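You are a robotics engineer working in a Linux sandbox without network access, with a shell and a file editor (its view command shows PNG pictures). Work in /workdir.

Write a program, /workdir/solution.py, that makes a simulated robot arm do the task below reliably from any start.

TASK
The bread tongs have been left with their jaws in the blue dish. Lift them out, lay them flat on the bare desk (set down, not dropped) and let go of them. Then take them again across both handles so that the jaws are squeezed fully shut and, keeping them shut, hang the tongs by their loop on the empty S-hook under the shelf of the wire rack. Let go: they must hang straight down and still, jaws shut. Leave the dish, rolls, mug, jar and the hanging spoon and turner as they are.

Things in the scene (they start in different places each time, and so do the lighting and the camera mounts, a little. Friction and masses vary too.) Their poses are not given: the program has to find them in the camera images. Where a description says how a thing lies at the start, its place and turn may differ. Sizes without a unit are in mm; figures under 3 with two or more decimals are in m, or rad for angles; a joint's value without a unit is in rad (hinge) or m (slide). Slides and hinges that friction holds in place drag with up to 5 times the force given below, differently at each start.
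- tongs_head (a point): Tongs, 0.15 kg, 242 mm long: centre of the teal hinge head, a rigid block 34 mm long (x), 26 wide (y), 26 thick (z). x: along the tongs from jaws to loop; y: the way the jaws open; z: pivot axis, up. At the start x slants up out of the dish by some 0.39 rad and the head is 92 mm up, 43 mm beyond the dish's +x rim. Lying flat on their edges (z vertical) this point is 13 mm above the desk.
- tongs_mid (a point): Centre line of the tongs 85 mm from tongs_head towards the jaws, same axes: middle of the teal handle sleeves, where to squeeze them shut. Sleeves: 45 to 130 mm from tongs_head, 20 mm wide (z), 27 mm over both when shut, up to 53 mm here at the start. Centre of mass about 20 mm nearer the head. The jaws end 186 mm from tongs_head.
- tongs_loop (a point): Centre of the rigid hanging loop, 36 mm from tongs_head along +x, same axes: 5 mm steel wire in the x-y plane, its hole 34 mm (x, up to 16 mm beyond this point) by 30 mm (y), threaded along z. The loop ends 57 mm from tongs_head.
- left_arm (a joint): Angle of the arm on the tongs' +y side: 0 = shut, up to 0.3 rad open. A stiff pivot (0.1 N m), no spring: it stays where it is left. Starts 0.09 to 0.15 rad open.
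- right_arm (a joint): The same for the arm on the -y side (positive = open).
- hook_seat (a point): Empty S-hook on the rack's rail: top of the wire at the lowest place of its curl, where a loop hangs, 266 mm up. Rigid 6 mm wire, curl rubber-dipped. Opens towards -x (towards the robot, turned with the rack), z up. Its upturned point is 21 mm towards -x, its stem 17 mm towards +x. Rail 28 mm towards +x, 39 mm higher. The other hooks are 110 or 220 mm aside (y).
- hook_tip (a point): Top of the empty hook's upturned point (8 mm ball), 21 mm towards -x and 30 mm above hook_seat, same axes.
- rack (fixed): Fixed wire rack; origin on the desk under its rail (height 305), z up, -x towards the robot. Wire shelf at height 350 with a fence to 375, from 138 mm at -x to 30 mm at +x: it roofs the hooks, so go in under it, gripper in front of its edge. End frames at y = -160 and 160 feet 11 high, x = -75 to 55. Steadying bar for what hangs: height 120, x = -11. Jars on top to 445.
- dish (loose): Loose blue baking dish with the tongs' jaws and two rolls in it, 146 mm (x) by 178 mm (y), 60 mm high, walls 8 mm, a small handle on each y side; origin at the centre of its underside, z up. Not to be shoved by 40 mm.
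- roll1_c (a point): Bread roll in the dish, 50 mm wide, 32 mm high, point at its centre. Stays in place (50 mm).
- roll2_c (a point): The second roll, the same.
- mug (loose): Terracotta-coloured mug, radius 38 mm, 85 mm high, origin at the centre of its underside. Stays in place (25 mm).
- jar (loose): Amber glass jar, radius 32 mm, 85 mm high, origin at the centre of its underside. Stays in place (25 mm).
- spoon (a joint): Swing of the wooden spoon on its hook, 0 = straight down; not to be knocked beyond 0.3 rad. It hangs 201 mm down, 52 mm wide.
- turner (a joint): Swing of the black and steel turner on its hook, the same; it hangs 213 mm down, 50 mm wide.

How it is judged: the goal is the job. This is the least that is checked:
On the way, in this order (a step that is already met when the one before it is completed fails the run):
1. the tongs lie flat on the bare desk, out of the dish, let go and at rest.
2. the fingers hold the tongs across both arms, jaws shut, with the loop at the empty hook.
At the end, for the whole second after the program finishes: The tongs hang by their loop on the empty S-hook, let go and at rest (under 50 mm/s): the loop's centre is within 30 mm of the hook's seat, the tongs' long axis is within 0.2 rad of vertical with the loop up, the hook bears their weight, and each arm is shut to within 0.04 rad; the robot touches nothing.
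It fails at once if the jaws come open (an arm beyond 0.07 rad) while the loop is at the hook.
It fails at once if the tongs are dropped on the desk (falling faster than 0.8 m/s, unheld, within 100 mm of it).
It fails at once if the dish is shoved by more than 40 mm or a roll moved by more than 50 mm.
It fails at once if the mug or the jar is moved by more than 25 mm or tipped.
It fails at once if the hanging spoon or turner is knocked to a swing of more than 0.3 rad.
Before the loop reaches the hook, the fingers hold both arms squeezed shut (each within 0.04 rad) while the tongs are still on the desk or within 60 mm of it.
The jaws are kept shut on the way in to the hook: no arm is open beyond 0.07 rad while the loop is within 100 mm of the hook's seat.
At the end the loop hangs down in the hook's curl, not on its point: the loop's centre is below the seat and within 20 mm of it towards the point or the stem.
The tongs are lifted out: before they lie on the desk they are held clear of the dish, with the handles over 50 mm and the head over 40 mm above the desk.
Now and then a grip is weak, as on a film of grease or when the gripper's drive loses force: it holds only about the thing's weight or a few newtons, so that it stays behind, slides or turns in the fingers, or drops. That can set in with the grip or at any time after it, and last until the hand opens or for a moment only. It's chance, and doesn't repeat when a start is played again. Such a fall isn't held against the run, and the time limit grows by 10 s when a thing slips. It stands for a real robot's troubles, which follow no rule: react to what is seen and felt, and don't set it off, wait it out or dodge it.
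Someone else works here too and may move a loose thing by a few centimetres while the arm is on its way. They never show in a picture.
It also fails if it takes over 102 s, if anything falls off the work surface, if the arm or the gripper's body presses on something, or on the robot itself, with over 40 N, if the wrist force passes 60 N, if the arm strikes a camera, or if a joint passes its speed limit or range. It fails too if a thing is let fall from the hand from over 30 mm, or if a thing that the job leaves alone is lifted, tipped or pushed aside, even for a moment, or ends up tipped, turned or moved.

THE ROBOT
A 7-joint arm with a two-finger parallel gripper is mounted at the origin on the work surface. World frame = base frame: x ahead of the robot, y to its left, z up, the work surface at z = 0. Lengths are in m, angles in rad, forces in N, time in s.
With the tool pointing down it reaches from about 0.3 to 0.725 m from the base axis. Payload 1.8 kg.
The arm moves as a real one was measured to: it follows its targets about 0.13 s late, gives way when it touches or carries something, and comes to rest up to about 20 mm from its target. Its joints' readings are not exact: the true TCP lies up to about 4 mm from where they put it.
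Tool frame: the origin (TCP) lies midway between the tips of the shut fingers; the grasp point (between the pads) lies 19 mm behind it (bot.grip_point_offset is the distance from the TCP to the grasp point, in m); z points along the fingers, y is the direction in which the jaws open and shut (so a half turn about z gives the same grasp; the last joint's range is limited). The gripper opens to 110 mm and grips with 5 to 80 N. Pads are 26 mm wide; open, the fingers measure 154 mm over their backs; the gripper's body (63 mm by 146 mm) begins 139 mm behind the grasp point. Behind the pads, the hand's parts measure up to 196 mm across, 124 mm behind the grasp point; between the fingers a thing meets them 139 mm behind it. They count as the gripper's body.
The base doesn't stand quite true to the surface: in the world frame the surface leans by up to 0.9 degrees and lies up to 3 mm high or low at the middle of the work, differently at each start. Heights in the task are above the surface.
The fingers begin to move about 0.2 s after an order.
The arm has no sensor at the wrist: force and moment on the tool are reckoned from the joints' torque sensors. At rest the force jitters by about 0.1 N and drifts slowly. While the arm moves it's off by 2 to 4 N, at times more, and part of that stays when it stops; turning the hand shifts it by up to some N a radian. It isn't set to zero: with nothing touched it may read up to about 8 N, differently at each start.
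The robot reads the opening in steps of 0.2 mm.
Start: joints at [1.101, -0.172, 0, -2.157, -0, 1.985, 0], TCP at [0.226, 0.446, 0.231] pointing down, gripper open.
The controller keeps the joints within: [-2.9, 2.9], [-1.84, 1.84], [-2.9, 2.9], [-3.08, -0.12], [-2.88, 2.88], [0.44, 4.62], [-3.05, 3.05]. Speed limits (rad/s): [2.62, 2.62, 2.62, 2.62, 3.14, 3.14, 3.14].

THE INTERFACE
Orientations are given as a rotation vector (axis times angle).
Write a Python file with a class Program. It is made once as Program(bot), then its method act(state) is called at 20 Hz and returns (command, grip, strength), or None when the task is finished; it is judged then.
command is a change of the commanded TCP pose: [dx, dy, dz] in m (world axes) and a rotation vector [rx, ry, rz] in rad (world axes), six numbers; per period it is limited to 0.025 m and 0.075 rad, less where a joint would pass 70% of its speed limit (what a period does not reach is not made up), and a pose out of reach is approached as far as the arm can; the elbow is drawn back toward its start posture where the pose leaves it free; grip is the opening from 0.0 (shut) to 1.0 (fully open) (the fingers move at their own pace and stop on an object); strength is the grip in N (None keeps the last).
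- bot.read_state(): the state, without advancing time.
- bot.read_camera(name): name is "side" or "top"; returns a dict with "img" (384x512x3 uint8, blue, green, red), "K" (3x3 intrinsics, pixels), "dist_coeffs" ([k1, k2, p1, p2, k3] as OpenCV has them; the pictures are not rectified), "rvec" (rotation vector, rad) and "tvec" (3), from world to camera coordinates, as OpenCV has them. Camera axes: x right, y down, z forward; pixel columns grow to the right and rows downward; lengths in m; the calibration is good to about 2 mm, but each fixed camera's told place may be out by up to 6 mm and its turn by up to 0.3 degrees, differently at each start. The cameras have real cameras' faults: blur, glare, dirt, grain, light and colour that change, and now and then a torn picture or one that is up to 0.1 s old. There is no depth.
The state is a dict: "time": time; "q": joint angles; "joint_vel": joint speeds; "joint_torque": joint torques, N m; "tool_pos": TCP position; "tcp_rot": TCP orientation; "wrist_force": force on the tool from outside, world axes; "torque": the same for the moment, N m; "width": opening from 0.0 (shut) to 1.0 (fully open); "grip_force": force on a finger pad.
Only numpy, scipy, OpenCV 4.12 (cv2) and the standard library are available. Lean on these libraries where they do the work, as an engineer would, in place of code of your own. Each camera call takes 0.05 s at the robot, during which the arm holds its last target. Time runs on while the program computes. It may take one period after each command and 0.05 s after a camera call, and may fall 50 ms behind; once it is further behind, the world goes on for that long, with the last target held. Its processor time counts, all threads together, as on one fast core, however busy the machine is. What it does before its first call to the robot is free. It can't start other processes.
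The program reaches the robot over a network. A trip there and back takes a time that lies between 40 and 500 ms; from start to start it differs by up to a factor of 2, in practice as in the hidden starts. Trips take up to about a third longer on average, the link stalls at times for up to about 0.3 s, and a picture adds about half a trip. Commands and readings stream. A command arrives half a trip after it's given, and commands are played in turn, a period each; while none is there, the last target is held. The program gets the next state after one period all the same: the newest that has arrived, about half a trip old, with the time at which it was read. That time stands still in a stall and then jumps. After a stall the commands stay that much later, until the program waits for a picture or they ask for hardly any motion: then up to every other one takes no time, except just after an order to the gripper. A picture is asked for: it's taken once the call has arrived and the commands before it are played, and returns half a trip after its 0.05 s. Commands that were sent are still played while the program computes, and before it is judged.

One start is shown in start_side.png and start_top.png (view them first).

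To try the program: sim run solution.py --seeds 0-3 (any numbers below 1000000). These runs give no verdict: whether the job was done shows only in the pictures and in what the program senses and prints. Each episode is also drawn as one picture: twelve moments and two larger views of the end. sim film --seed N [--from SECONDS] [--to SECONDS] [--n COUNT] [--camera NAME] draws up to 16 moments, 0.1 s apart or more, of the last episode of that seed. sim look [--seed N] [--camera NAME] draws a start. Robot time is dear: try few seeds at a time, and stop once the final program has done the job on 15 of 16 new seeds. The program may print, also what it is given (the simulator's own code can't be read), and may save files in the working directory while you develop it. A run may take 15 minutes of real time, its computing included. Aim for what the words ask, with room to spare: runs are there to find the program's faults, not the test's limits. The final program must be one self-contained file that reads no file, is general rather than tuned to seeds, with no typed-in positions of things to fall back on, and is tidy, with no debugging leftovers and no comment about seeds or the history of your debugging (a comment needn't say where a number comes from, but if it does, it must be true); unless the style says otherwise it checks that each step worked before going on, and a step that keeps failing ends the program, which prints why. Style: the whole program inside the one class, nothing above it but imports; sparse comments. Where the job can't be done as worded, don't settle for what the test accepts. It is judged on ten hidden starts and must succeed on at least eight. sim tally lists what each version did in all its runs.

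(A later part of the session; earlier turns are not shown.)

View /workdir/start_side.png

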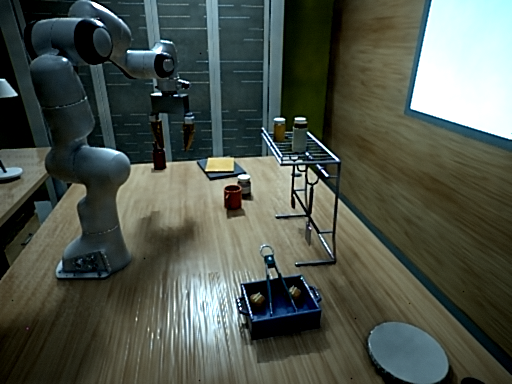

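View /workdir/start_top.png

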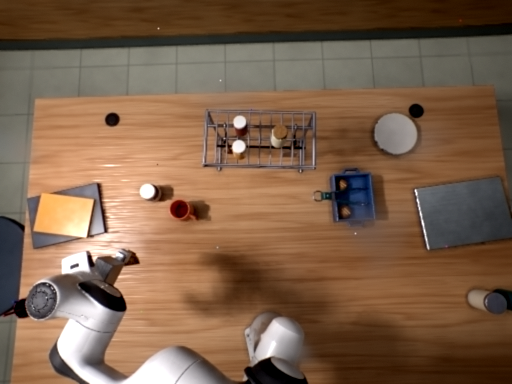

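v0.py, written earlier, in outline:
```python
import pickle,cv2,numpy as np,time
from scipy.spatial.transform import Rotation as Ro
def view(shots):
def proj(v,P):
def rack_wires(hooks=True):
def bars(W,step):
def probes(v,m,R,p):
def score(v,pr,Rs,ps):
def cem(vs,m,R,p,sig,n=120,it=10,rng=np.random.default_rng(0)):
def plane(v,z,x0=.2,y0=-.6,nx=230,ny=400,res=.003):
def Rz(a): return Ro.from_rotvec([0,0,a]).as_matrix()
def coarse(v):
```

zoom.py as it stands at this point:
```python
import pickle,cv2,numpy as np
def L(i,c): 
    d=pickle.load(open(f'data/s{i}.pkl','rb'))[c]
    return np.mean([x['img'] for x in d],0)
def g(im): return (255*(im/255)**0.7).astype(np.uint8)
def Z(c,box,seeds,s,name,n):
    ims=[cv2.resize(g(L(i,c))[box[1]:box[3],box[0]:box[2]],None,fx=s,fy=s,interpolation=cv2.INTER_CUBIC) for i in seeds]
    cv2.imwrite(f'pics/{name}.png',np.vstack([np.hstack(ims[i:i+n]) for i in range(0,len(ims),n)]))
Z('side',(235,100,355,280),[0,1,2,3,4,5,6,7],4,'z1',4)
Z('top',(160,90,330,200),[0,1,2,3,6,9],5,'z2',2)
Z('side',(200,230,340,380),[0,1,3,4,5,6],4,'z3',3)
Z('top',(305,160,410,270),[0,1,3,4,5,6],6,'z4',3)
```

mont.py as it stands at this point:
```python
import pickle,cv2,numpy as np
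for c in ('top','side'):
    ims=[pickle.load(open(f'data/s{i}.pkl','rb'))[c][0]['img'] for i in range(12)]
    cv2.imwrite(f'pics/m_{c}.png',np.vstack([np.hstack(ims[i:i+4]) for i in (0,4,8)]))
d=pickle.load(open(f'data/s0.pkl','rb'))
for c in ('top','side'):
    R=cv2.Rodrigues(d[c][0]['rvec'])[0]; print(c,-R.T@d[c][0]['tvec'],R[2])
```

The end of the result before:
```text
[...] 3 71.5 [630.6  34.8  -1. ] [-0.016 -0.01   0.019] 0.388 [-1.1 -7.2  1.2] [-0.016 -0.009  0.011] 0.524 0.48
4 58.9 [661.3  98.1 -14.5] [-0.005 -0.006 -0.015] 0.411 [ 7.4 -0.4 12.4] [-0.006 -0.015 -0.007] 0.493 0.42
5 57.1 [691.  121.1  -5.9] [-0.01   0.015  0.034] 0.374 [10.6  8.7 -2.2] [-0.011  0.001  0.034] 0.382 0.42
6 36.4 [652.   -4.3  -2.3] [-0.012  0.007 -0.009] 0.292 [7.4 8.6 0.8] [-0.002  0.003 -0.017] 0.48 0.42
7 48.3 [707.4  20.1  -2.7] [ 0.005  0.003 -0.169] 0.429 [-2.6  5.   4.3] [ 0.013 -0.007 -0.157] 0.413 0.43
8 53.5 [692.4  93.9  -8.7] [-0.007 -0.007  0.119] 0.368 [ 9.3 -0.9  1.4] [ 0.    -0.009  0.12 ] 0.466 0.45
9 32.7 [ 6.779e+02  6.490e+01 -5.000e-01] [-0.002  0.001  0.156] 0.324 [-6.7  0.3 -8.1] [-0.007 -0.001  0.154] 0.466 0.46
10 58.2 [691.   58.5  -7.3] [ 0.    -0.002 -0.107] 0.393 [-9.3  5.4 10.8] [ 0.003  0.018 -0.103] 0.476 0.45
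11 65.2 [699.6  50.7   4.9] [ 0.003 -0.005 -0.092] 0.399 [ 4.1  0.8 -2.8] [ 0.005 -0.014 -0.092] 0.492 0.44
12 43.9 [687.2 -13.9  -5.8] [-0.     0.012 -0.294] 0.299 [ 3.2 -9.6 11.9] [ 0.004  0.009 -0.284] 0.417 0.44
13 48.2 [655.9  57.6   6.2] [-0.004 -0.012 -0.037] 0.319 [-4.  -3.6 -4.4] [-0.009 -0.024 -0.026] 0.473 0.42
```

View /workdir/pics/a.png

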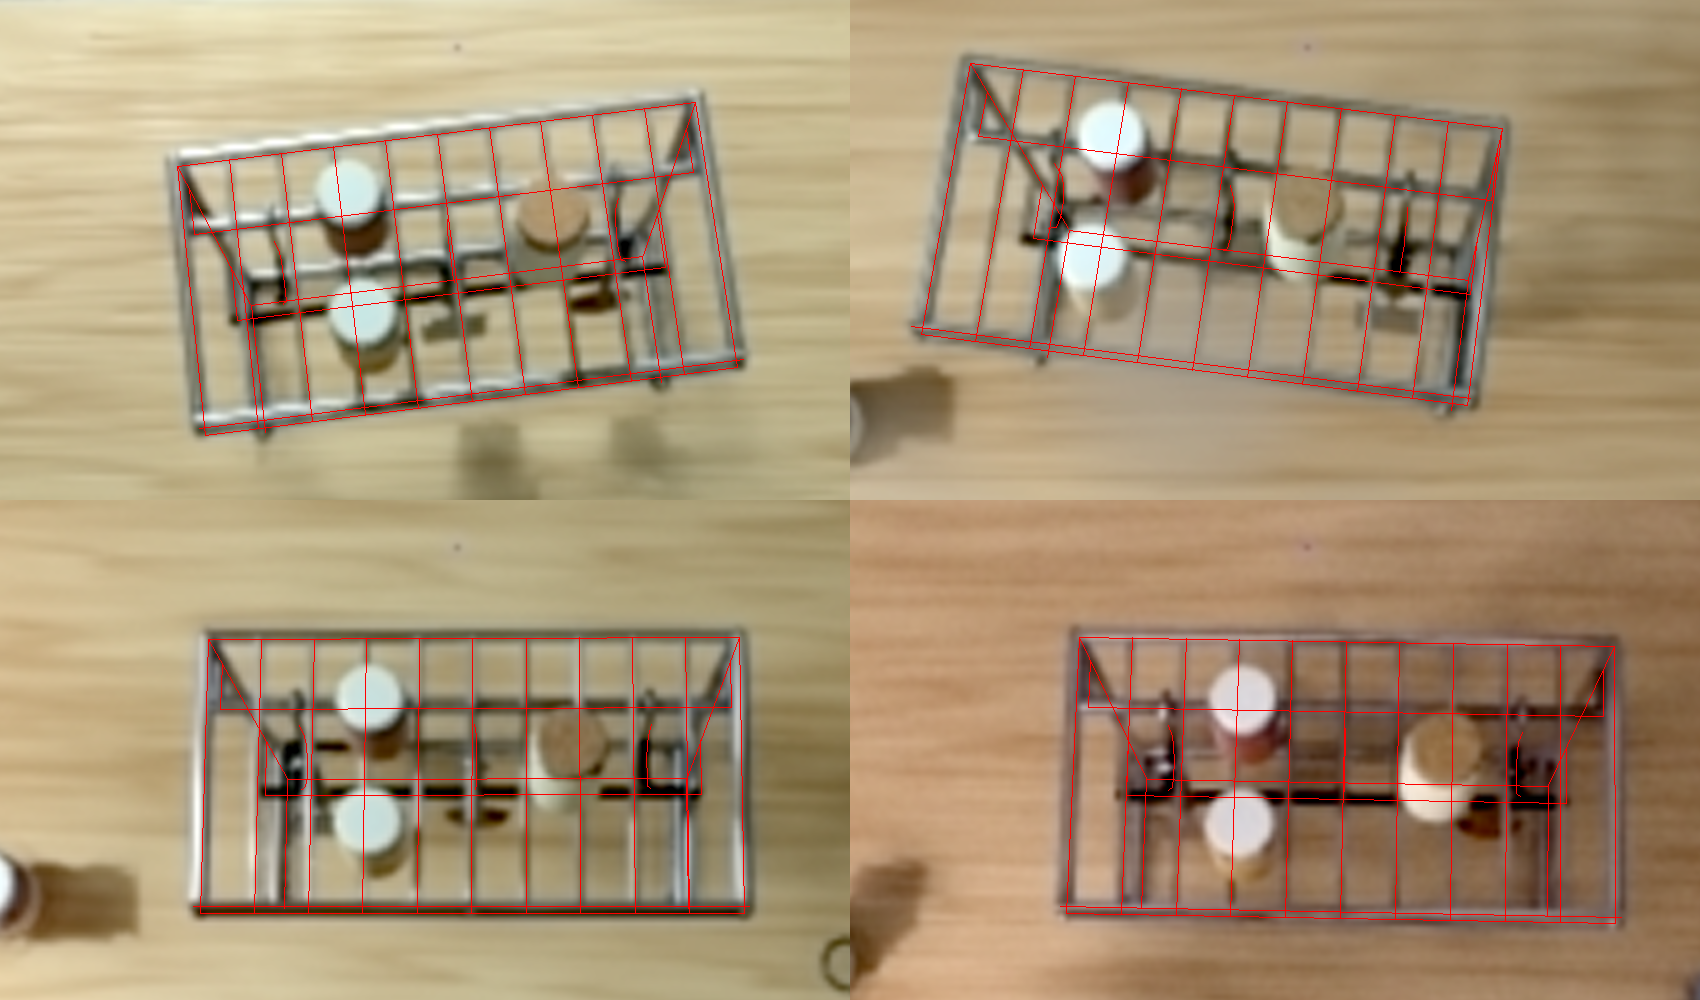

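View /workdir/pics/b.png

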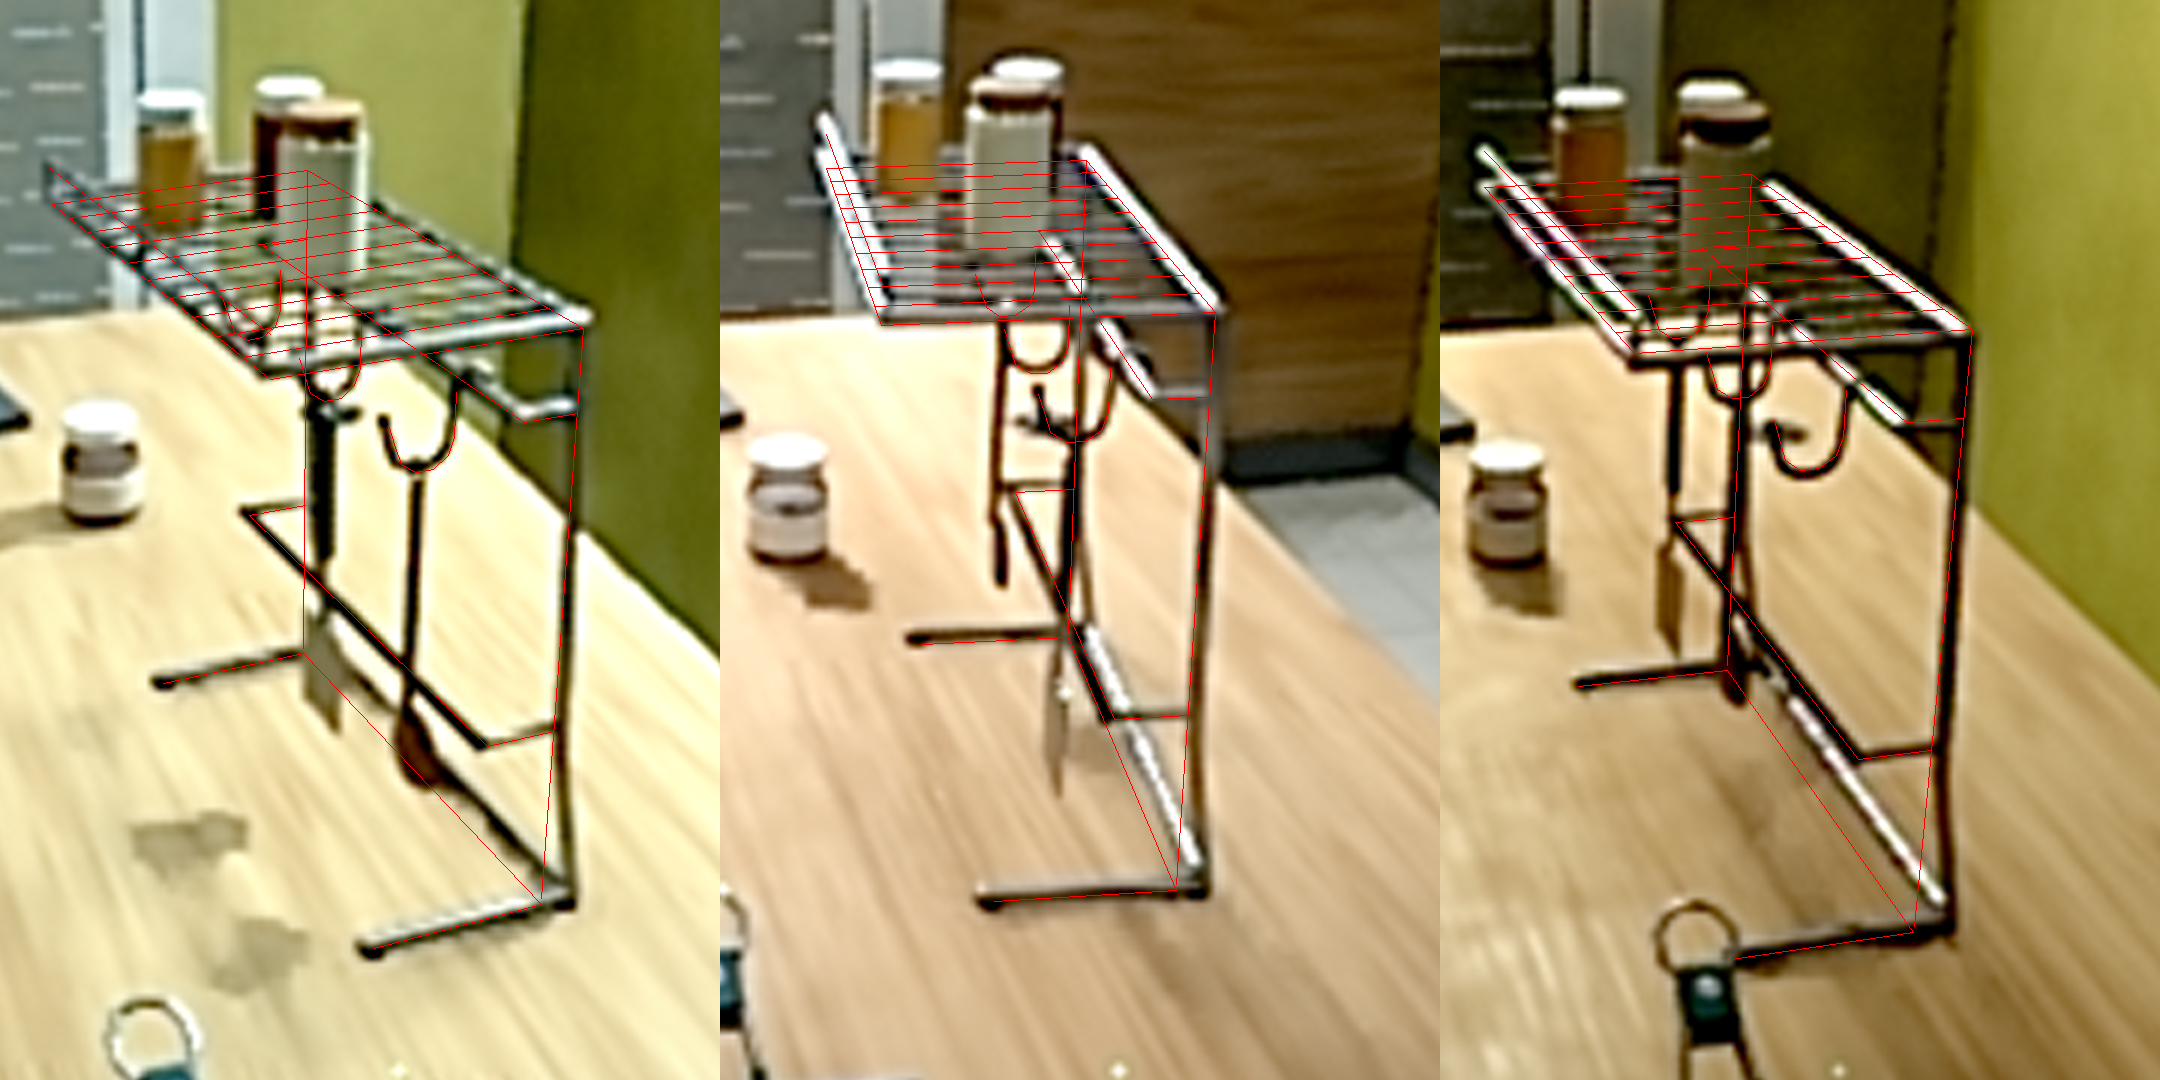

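```bash
cd /workdir; cat > v1.py <<'E'
from v0 import *
P=dict(bx=55,fz=6,brx=55,brz=6,sz=350,sf=-138,sb=30,fe=372,fx=-138,sy=160,dy=32,wz=350,kz=120,px=30,barx=-11,barz=120,rz=305,rx=0,side=350,hx=-28,hz=280)
def wires(P):
    W=[];globals().update(P)
    for s in(-sy,sy):
        W+=[((bx,s,fz),(px,s,kz),4),((px,s,kz),(px,s,350),4),((-75,s,fz),(bx,s,fz),5),((sf,s,side),(sb,s,side),4),((0,s,rz),(30,s,rz),3),((-11,s,barz),(30,s,barz),2)]
    for x,z,r in((sb,sz,4),(sf,sz,3),(fx,fe,3),(rx,rz,4),(barx,barz,4),(brx,brz,4)): W.append(((x,-160,z),(x,160,z),r))
    for y in range(-4,5): W.append(((-138,y*dy,wz),(30,y*dy,wz),2))
    for y in(-110,0,110):
        p=[(hx-21,y,hz+12)]+[(hx-17*np.cos(t),y,hz-17*np.sin(t)) for t in np.linspace(0,np.pi,6)]+[(hx+17,y,305)]
        W+=[(a,b,3) for a,b in zip(p,p[1:])]
    return W
F=[list(f) for f in pickle.load(open('rackfit.pkl','rb'))]
for rnd in range(3):
    m=bars(wires(P),10)
    for f in F:
        f[2],f[3],s=cem([f[0]],m,f[2],f[3],[.002,.002,.003,.005,.005,.005],it=14)
        f[4],f[5],s2=cem([f[1]],m,f[4],f[5],[.002,.003,.002,.005,.005,.005],it=14)
    def tot(P):
        m=bars(wires(P),5)
        return np.mean([score(v,probes(v,m,R,p),R[None],p[None]).mean() for f in F for v,R,p in((f[0],f[2],f[3]),(f[1],f[4],f[5]))])
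    for k in P:
        ds=np.arange(-6,6.1,1)*(.2 if k=='dy' else 1)
        if k=='kz': ds*=5
        P[k]=round(P[k]+ds[np.argmax([tot({**P,k:P[k]+d}) for d in ds])],1)
    print({k:float(v) for k,v in P.items()},tot(P))
pickle.dump(F,open('rackfit2.pkl','wb'))
rows=[]
for y in(-.11,0,.11):
    gx,gz=np.meshgrid(np.arange(-.09,.04,.0004),np.arange(.36,.03,-.0004));acc=[]
    for f in F: acc.append(cv2.remap(f[1]['log'],*proj(f[1],np.dstack([gx,gx*0+y,gz])@f[4].T+f[5]),cv2.INTER_CUBIC))
    im=np.clip(np.exp(np.mean(acc,0))*1.4-20,0,255).astype(np.uint8)
    for x,z in((-28,266),(-49,296),(-11,285),(0,305)): cv2.circle(im,(int((x+90)/.4),int((360-z)/.4)),2,(0,0,255),-1)
    rows.append(im)
cv2.imwrite('pics/a.png',np.hstack(rows))
E
python3 v1.py
```

View /workdir/pics/a.png

```text
{'bx': 53.0, 'fz': 6.0, 'brx': 54.0, 'brz': 7.0, 'sz': 350.0, 'sf': -138.0, 'sb': 30.0, 'fe': 372.0, 'fx': -139.0, 'sy': 160.0, 'dy': 32.0, 'wz': 350.0, 'kz': 145.0, 'px': 31.0, 'barx': -11.0, 'barz': 120.0, 'rz': 305.0, 'rx': 0.0, 'side': 350.0, 'hx': -29.0, 'hz': 281.0} 0.42314312
{'bx': 53.0, 'fz': 5.0, 'brx': 54.0, 'brz': 7.0, 'sz': 350.0, 'sf': -138.0, 'sb': 30.0, 'fe': 371.0, 'fx': -139.0, 'sy': 160.0, 'dy': 32.0, 'wz': 350.0, 'kz': 155.0, 'px': 31.0, 'barx': -11.0, 'barz': 121.0, 'rz': 304.0, 'rx': 1.0, 'side': 350.0, 'hx': -29.0, 'hz': 281.0} 0.429308
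{'bx': 53.0, 'fz': 5.0, 'brx': 54.0, 'brz': 8.0, 'sz': 350.0, 'sf': -138.0, 'sb': 30.0, 'fe': 371.0, 'fx': -139.0, 'sy': 160.0, 'dy': 32.0, 'wz': 350.0, 'kz': 160.0, 'px': 31.0, 'barx': -12.0, 'barz': 122.0, 'rz': 303.0, 'rx': 1.0, 'side': 350.0, 'hx': -29.0, 'hz': 281.0} 0.43091488
```

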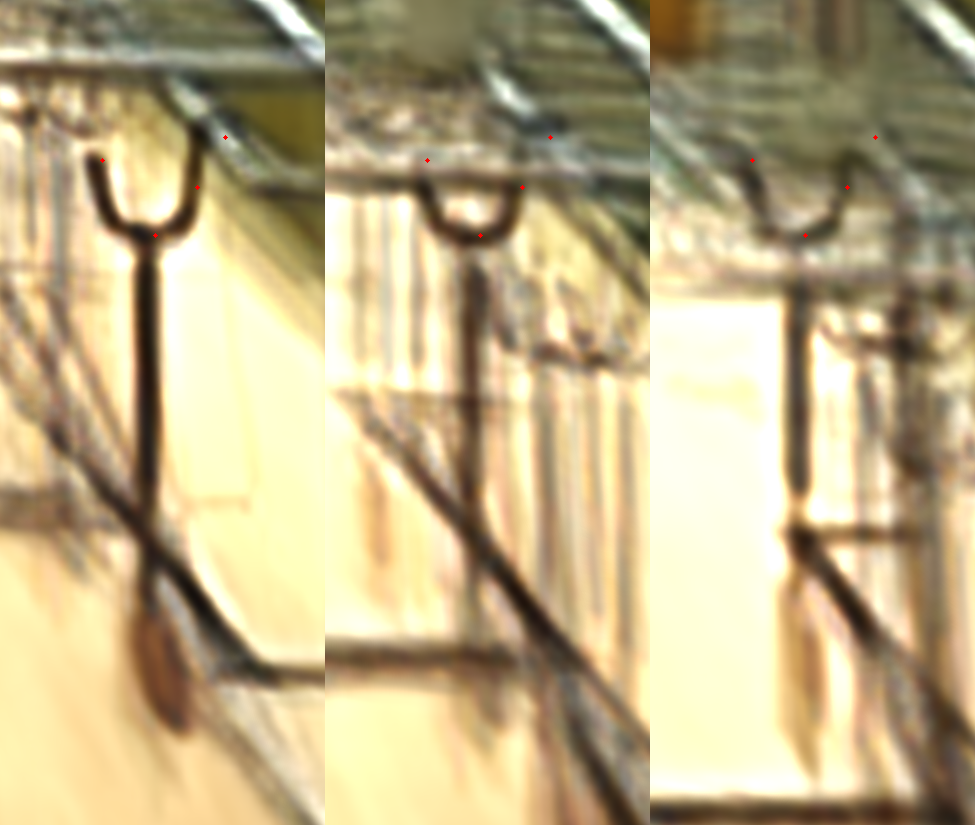

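```bash
cd /workdir; cat > v2.py <<'E'
from v0 import *
F=pickle.load(open('rackfit2.pkl','rb'))
rows=[]
for f in F:
    gy,gz=np.meshgrid(np.arange(.16,-.16,-.001),np.arange(.30,0,-.003))
    a=cv2.remap(f[0]['img'],*proj(f[0],np.dstack([gy*0-.028,gy,gz])@f[2].T+f[3]),cv2.INTER_CUBIC)
    b=[]
    for y in(.11,0,-.11):
        gx,gz=np.meshgrid(np.arange(-.081,.0249,.001),np.arange(.30,0,-.0012))
        b.append(cv2.remap(f[1]['img'],*proj(f[1],np.dstack([gx,gx*0+y,gz])@f[4].T+f[5]),cv2.INTER_CUBIC))
    b=cv2.resize(np.hstack(b),(a.shape[1],250))
    rows.append(np.pad(255*(np.clip(np.vstack([a,b]),0,255)/255)**.7,((0,8),(0,8),(0,0))))
rows.append(rows[0]*0)
cv2.imwrite('pics/a.png',np.vstack([np.hstack(rows[i:i+5]) for i in(0,5,10)]))
E
python3 v2.py
```

View /workdir/pics/a.png

```text
[ WARN:0@0.339] global loadsave.cpp:1063 imwrite_ Unsupported depth image for selected encoder is fallbacked to CV_8U.
```

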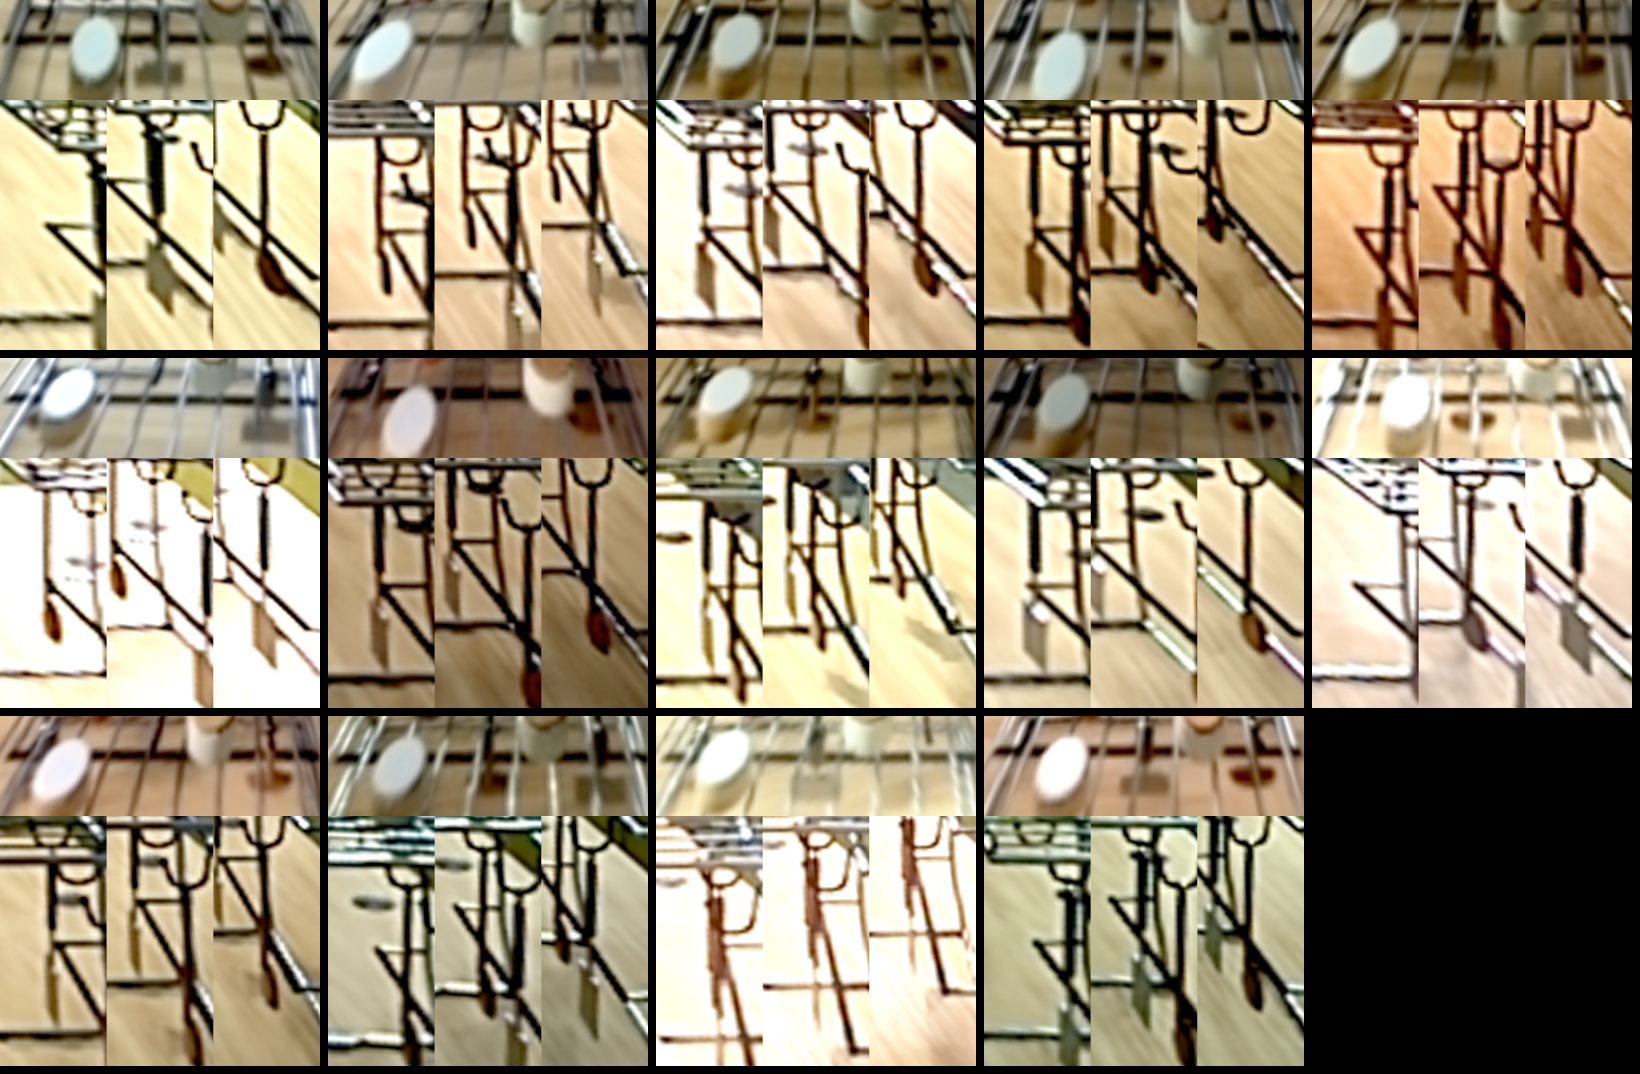

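```bash
cd /workdir; cat > head.txt <<'E'
import cv2
import numpy as np
from scipy.spatial.transform import Rotation


class Program:
E
cat > vision.txt <<'E'
    # ---- geometry: a pose is a pair (rotation matrix, position) ----

    @staticmethod
    def turn(*rotvec):
        return Rotation.from_rotvec(rotvec).as_matrix()

    @staticmethod
    def between(R0, R1):
        return Rotation.from_matrix(R1 @ R0.T).as_rotvec()

    @staticmethod
    def compose(a, b):
        return a[0] @ b[0], a[0] @ b[1] + a[1]

    @staticmethod
    def inverse(a):
        return a[0].T, -a[0].T @ a[1]

    def heading(self, yaw, slant=0.0):
        return self.turn(0, 0, yaw) @ self.turn(0, -slant, 0)

    # ---- wire models: bars are (from, to, half size) in mm ----

    @staticmethod
    def sample(bars, step):
        rows = []
        for a, b, half in bars:
            a, span = np.array(a, float), np.subtract(b, a)
            length = np.linalg.norm(span)
            n = max(1, round(length / step))
            rows += [np.r_[a + span * (i + 0.5) / n, span / length, np.broadcast_to(half, 3)] for i in range(n)]
        rows = np.array(rows)
        return rows[:, :3] / 1e3, rows[:, 3:6], rows[:, 6:] / 1e3

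    @staticmethod
    def shelf_bars():
        bars = [((x, -160, 350), (x, 160, 350), 3.5) for x in (-138, 30)]
        return bars + [((-138, y, 350), (30, y, 350), 4 if abs(y) == 160 else 2) for y in range(-160, 161, 32)]

    @staticmethod
    def frame_bars():
        bars = [((x, -160, z), (x, 160, z), 4) for x, z in ((-138, 372), (0, 305), (-11, 120), (55, 6))]
        for y in (-160, 160):
            bars += [((55, y, 6), (30, y, 140), 4), ((30, y, 140), (30, y, 350), 4), ((-75, y, 6), (55, y, 6), 5),
                     ((0, y, 305), (30, y, 305), 3), ((-11, y, 120), (30, y, 120), 2)]
        return bars

    def hook_bars(self):
        bars = []
        for y in self.SLOTS:
            curl = [(-28 - 17 * np.cos(t), y, 280 - 17 * np.sin(t)) for t in np.linspace(0, np.pi, 7)]
            line = [(-49, y, 292)] + curl + [(-11, y, 298)]
            bars += [(a, b, 3) for a, b in zip(line, line[1:])]
        return bars

    def tongs_model(self, opening):
        ring = [(35 + 19.5 * np.cos(t), 17.5 * np.sin(t), 0) for t in np.linspace(-2.3, 2.3, 15)]
        bars = [(a, b, 2.5) for a, b in zip(ring, ring[1:])]
        bars += [((x, 0, 0), (x + 4, 0, 0), (0, 13, 13)) for x in range(-16, 16, 4)]
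        bars += [((0, y, 0), (0, y + 4, 0), (17, 0, 13)) for y in range(-10, 10, 4)]
        for side in (-1, 1):
            R = self.turn(0, 0, -side * opening)
            for x0, y0, x1, y1, half in ((-22, 10.5, -45, 10.5, (0, 1.5, 8)), (-45, 10.5, -130, 10.5, (0, 3, 10)),
                                         (-130, 10.5, -186, 4, (0, 2, 11))):
                bars.append((R @ (x0, side * y0, 0), R @ (x1, side * y1, 0), half))
        return self.sample(bars, 9)

    # ---- vision ----

    def look(self, name, frames=1):
        shots = [self.bot.read_camera(name) for _ in range(frames)]
        shot = shots[0]
        img = np.median([s["img"] for s in shots], axis=0) if frames > 1 else shot["img"]
        R = cv2.Rodrigues(np.array(shot["rvec"], float))[0]
        return {"name": name, "log": np.log(img.astype(np.float32) + 20), "R": R, "K": np.array(shot["K"]),
                "dist": np.array(shot["dist_coeffs"]), "at": -R.T @ np.ravel(shot["tvec"]) + self.camera_shift[name]}

    @staticmethod
    def pixels(view, points, image=None):
        """Picture values at an (n, m, 3) array of world points."""
        X = (points - view["at"]).astype(np.float32) @ view["R"].T.astype(np.float32)
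        x, y = X[..., 0] / X[..., 2], X[..., 1] / X[..., 2]
        (k1, k2, p1, p2, k3), K = view["dist"].tolist(), view["K"].tolist()
        r = x * x + y * y
        gain = 1 + r * (k1 + r * (k2 + r * k3)) + 2 * (p1 * y + p2 * x)
        u, v = (x * gain + p2 * r) * K[0][0] + K[0][2], (y * gain + p1 * r) * K[1][1] + K[1][2]
        return cv2.remap(view["log"] if image is None else image, u, v, cv2.INTER_LINEAR,
                         borderMode=cv2.BORDER_REPLICATE)

    @staticmethod
    def probes(view, model, pose):
        """Model points just inside and just outside both outlines of each bar."""
        centre, axis, half = model
        ray = centre - pose[0].T @ (view["at"] - pose[1])
        pixel = np.linalg.norm(ray, axis=1) / view["K"][0, 0]
        normal = np.cross(ray, axis)
        normal /= np.linalg.norm(normal, axis=1, keepdims=True) + 1e-9
        width = np.where(half.all(axis=1), half[:, 0], np.abs(normal * half).sum(axis=1))
        inner, outer = np.maximum(width - pixel, 0), width + 1.2 * pixel
        return np.concatenate([centre + normal * d[:, None] for d in (inner, outer, -inner, -outer)])

    def match(self, view, probes, Rs, ps):
        """For many poses: how much each bar stands out from both its sides, 0 to 1."""
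        seen = self.pixels(view, probes @ Rs.transpose(0, 2, 1) + ps[:, None]).reshape(len(ps), 4, -1, 3)
        ridge = np.sqrt(np.maximum(np.einsum("ijk,ijk->ij", seen[:, 0] - seen[:, 1], seen[:, 2] - seen[:, 3]), 0))
        return ridge / (ridge + 0.6)

    def fit(self, views, model, pose, spread, pivot=(0, 0, 0), count=128, rounds=10):
        """Cross-entropy search round a pose; spread is a shift and a turn about pivot, in the pose's axes."""
        R, pivot = pose[0], np.array(pivot, float)
        probes = [self.probes(view, model, pose) for view in views]
        mean, cov, spread = np.zeros(6), np.eye(6), np.array(spread)
        for _ in range(rounds):
            trial = self.rng.multivariate_normal(mean, cov, count)
            trial[0] = mean
            steps = trial * spread
            Rs = R @ Rotation.from_rotvec(steps[:, 3:]).as_matrix()
            ps = pose[1] + (steps[:, :3] + pivot) @ R.T - Rs @ pivot
            scores = np.mean([self.match(v, q, Rs, ps).mean(axis=1) for v, q in zip(views, probes)], axis=0)
            elite = trial[np.argsort(-scores)[:count // 8]]
            mean, cov = elite.mean(axis=0), 0.3 * cov + 0.7 * np.cov(elite.T)
        best = np.argmax(scores)
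        return (Rs[best], ps[best]), float(scores[best])

    def desk_grid(self, z, cell):
        (x0, x1), (y0, y1) = self.WORKSPACE
        x, y = np.meshgrid(np.arange(x0, x1, cell), np.arange(y0, y1, cell))
        return np.dstack([x, y, np.full_like(x, z)])

    def spot_shelf(self, top):
        cell = 0.003
        grid = self.desk_grid(0.35, cell)
        grey = self.pixels(top, grid).mean(axis=2)
        lines = np.abs(grey - cv2.medianBlur(grey, 5))
        lines = cv2.GaussianBlur(lines / (lines + 0.15), (0, 0), 0.8)
        wires = self.sample(self.shelf_bars(), 3)[0]
        found = []
        for yaw in np.arange(-0.7, 0.7, 0.025):
            template = np.zeros((151, 151), np.float32)
            col, row = np.round(wires @ self.heading(yaw).T / cell + 75).astype(int).T[:2]
            template[row, col] = 1
            template = cv2.GaussianBlur(template, (0, 0), 0.8) - cv2.GaussianBlur(template, (0, 0), 3)
            _, score, _, (col, row) = cv2.minMaxLoc(cv2.filter2D(lines, -1, template))
            found.append((score, yaw, grid[row, col] * (1, 1, 0)))
        _, yaw, place = max(found, key=lambda f: f[0])
        return self.heading(yaw), place

    def empty_slot(self, top, side, rack):
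        """Index of the hook with nothing under it, and the margin of that choice."""
        def red(view, xs, ys, zs):
            points = np.stack(np.meshgrid(xs, ys, zs), axis=-1).reshape(-1, len(zs), 3) / 1e3
            return self.pixels(view, points @ rack[0].T + rack[1])[..., 2]

        taken = []
        for y in self.SLOTS:
            strip = red(side, np.arange(-76, 21, 2), [y], np.arange(75, 245, 4))
            handle = np.percentile(strip, 75, axis=0) - strip[23:26].min(axis=0)
            evidence = np.clip(handle / 0.3, 0, 1).mean() - 0.65
            if y <= 0:  # from above, jars on the shelf hide the left slot's blade
                ys = y + np.arange(-16, 17, 2)
                desk, blade = (red(top, [-28], ys, zs).mean(axis=1) for zs in ([10, 20, 30], [75, 85, 95]))
                evidence += np.clip(2 * (np.percentile(desk - blade, 60) - 0.08), -0.25, 0.4)
            taken.append(evidence)
        order = np.argsort(taken)
        return order[0], taken[order[1]] - taken[order[0]]

    def find_rack(self, top, side):
        """Finds the empty hook and shifts the cameras' told places until both agree on it."""
        views = (top, side)
        model = self.sample(self.shelf_bars() + self.frame_bars(), 14)
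        black = self.sample(self.hook_bars(), 4)
        first, _ = self.fit([top], model, self.spot_shelf(top), (0.003, 0.003, 0.004, 0.005, 0.005, 0.01))
        second, _ = self.fit([side], model, first, (0.008, 0.003, 0.008, 0.005, 0.005, 0.005), count=256)
        R = first[0] @ self.turn(*first[0].T @ self.between(first[0], second[0]) / 2)
        middle = np.array([-0.03, 0, 0.28])
        spots, across = [], []
        for view, pose in zip(views, (first, second)):
            pose, score = self.fit([view], model, pose, (0.002, 0.002, 0.002, 0.004, 0.004, 0.004), middle)
            if score < 0.2:
                return False
            if view is side:  # glints bias the steel wires; the black hooks have none
                pose, _ = self.fit([view], black, pose, (0.0015, 0, 0.0015, 0, 0, 0))
            spots.append(pose[0] @ middle + pose[1])
            ray = (spots[-1] - view["at"]) / np.linalg.norm(spots[-1] - view["at"])
            across.append(np.eye(3) - np.outer(ray, ray))
        spot = np.linalg.solve(sum(across), sum(a @ s for a, s in zip(across, spots)))
        for view, a, s in zip(views, across, spots):
            shift = a @ (spot - s)
            view["at"] = view["at"] + shift
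            self.camera_shift[view["name"]] = self.camera_shift[view["name"]] + shift
        self.rack = R, spot - R @ middle
        slot, margin = self.empty_slot(top, side, self.rack)
        self.seat = self.compose(self.rack, (np.eye(3), np.array([-28, self.SLOTS[slot], 266]) / 1e3))
        return margin > 0.15

    def tealness(self, view):
        blue, green, red = cv2.split(cv2.GaussianBlur(view["log"], (0, 0), 1))
        return green - np.maximum(red, blue - 0.1)

    def spot_tongs(self, views, slant, height, model):
        """Best few poses with the head on something teal in the first view."""
        grid = self.desk_grid(height, 0.005)
        teal = self.pixels(views[0], grid, self.tealness(views[0]))
        places = grid.reshape(-1, 3)[np.argsort(-teal.ravel())[:120]]
        found = []
        for yaw in np.arange(0, 2 * np.pi, np.pi / 24):
            R = self.heading(yaw, slant)
            Rs = np.broadcast_to(R, (len(places), 3, 3))
            scores = sum(self.match(v, self.probes(v, model, (R, places[0])), Rs, places).mean(axis=1) for v in views)
            found.append((scores.max(), (R, places[np.argmax(scores)])))
        return [pose for _, pose in sorted(found, key=lambda f: -f[0])[:3]]
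E
cat > off.py <<'E'
import pickle,time,sys
exec(open('head.txt').read()+'''
    SLOTS=(-110,0,110)
    WORKSPACE=((.2,.85),(-.55,.5))
    def __init__(s,bot): s.bot=bot;s.rng=np.random.default_rng(0);s.camera_shift={'top':np.zeros(3),'side':np.zeros(3)}
'''+open('vision.txt').read())
class Bot:
    def __init__(s,d): s.d=d;s.i=0
    def read_camera(s,n): s.i+=1; return s.d[n][s.i%len(s.d[n])]
def over(v,model,pose,half=45,s=5,ctr=(-.06,0,0),pr=None):
    im=cv2.resize((255*(np.clip(np.exp(v['log'])-20,0,255)/255)**.7).astype(np.uint8),None,fx=s,fy=s,interpolation=cv2.INTER_CUBIC)
    P=lambda X:(cv2.projectPoints(X@pose[0].T+pose[1],cv2.Rodrigues(v['R'])[0],-v['R']@v['at'],v['K'],v['dist'])[0][:,0]+.5)*s
    if model is not None:
      for u in P(model[0]): cv2.circle(im,(int(u[0]),int(u[1])),1,(0,0,255),-1)
    c=P(np.array([ctr],float))[0]
    return cv2.getRectSubPix(im,(2*half*s,2*half*s),(float(int(c[0])),float(int(c[1]))))
def sheet(ims,n,name='a'):
    ims=ims+[ims[0]*0]*(-len(ims)%n)
    cv2.imwrite(f'pics/{name}.png',np.vstack([np.hstack(ims[i:i+n]) for i in range(0,len(ims),n)]))
np.set_printoptions(suppress=True,precision=3,linewidth=170)
if __name__=='__main__':
  truth=[2,1,1,0,2,1,1,0,1,2,1,2,0,2];ims=[]
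  for i in range(14):
    p=Program(Bot(pickle.load(open(f'data/s{i}.pkl','rb'))));t0=time.process_time()
    T,S=p.look('top',3),p.look('side',3);ok=p.find_rack(T,S);t1=time.process_time()
    m=p.tongs_model(.12)
    r=[p.fit([T,S],m,c,(.004,.004,.004,.02,.02,.06)) for c in p.spot_tongs([T,S],.39,.092,m)]
    pose,sc=max(r,key=lambda x:x[1])
    print(i,ok,truth[i],np.array(p.empty_slot(T,S,p.rack)),p.rack[1]*1e3,p.camera_shift['top']*1e3,'|',pose[1]*1e3,Rotation.from_matrix(pose[0]).as_euler('ZYX'),np.array([x[1] for x in r]),round(t1-t0,2),round(time.process_time()-t1,2))
    if i<6: ims+=[over(T,m,pose),over(S,m,pose)]
  sheet(ims,4)
E
OMP_NUM_THREADS=1 python3 off.py
```

View /workdir/pics/a.png

```text
0 True 2 [2.    1.183] [657.886  44.358 -12.986] [ 4.497 -1.049  1.267] | [643.572 111.68   92.035] [ 2.164 -0.411  0.041] [0.349 0.373 0.327] 0.8 0.21
1 True 1 [1.    0.661] [670.532  64.121  -0.326] [-2.249  0.532 -0.662] | [ 393.203 -242.725   87.856] [ 1.482 -0.338 -0.02 ] [0.465 0.331 0.283] 0.71 0.19
2 True 1 [1.    0.364] [680.495  80.88    1.622] [-2.277  0.543 -0.705] | [ 396.828 -328.768   85.558] [ 1.505 -0.423 -0.008] [0.498 0.467 0.336] 0.72 0.18
3 True 0 [0.    0.827] [632.278  38.85   -5.575] [-0.421  0.105 -0.113] | [ 497.102 -265.594   85.959] [ 1.427 -0.381 -0.082] [0.449 0.382 0.388] 0.69 0.16
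4 True 2 [2.    1.214] [653.037  96.046   1.575] [ 0.525 -0.103  0.144] | [ 468.788 -311.653   90.186] [ 1.817 -0.399 -0.051] [0.388 0.296 0.373] 0.61 0.16
5 True 1 [1.   0.59] [691.331 128.482   1.988] [ 0.013 -0.003  0.004] | [ 432.503 -268.624   86.818] [ 1.483 -0.353  0.006] [0.298 0.285 0.266] 0.7 0.17
6 True 1 [1.  0.8] [652.319  -4.744   2.397] [ 1.213 -0.296  0.31 ] | [ 436.49  -242.275   95.4  ] [ 1.642 -0.394 -0.039] [0.414 0.427 0.32 ] 0.66 0.17
7 True 0 [0.    0.517] [705.689  20.338   4.792] [-1.498  0.407 -0.545] | [ 444.295 -178.337   91.301] [ 1.548 -0.364 -0.074] [0.474 0.495 0.322] 0.71 0.18
8 False 1 [1.    0.069] [687.149  94.089  -8.094] [-0.702  0.157 -0.201] | [ 402.494 -288.663   85.308] [ 1.852 -0.418 -0.009] [0.382 0.317 0.366] 0.71 0.18
9 True 2 [2.   1.25] [672.285  63.955  -5.275] [-5.066  1.081 -1.497] | [ 451.623 -267.818   89.872] [ 1.53  -0.364 -0.042] [0.431 0.446 0.336] 0.68 0.19
10 True 1 [1.    0.496] [683.724  58.845   3.974] [-0.682  0.16  -0.186] | [ 396.005 -275.      95.825] [ 1.76  -0.384  0.056] [0.438 0.412 0.307] 0.71 0.19
11 True 2 [2.    1.058] [693.953  51.869  -4.001] [-2.266  0.602 -0.657] | [ 462.542 -219.716   85.315] [ 2.026 -0.42  -0.03 ] [0.415 0.405 0.307] 0.69 0.16
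12 True 0 [0.    0.358] [695.639 -16.456   1.822] [ 4.168 -1.041  1.425] | [ 406.291 -202.872   93.083] [ 1.572 -0.334 -0.018] [0.417 0.425 0.393] 0.72 0.17
13 True 2 [2.    1.167] [648.738  59.043   2.264] [-4.278  0.996 -1.258] | [ 424.41  -277.573   92.937] [ 1.85  -0.447 -0.02 ] [0.389 0.351 0.305] 0.67 0.19
```

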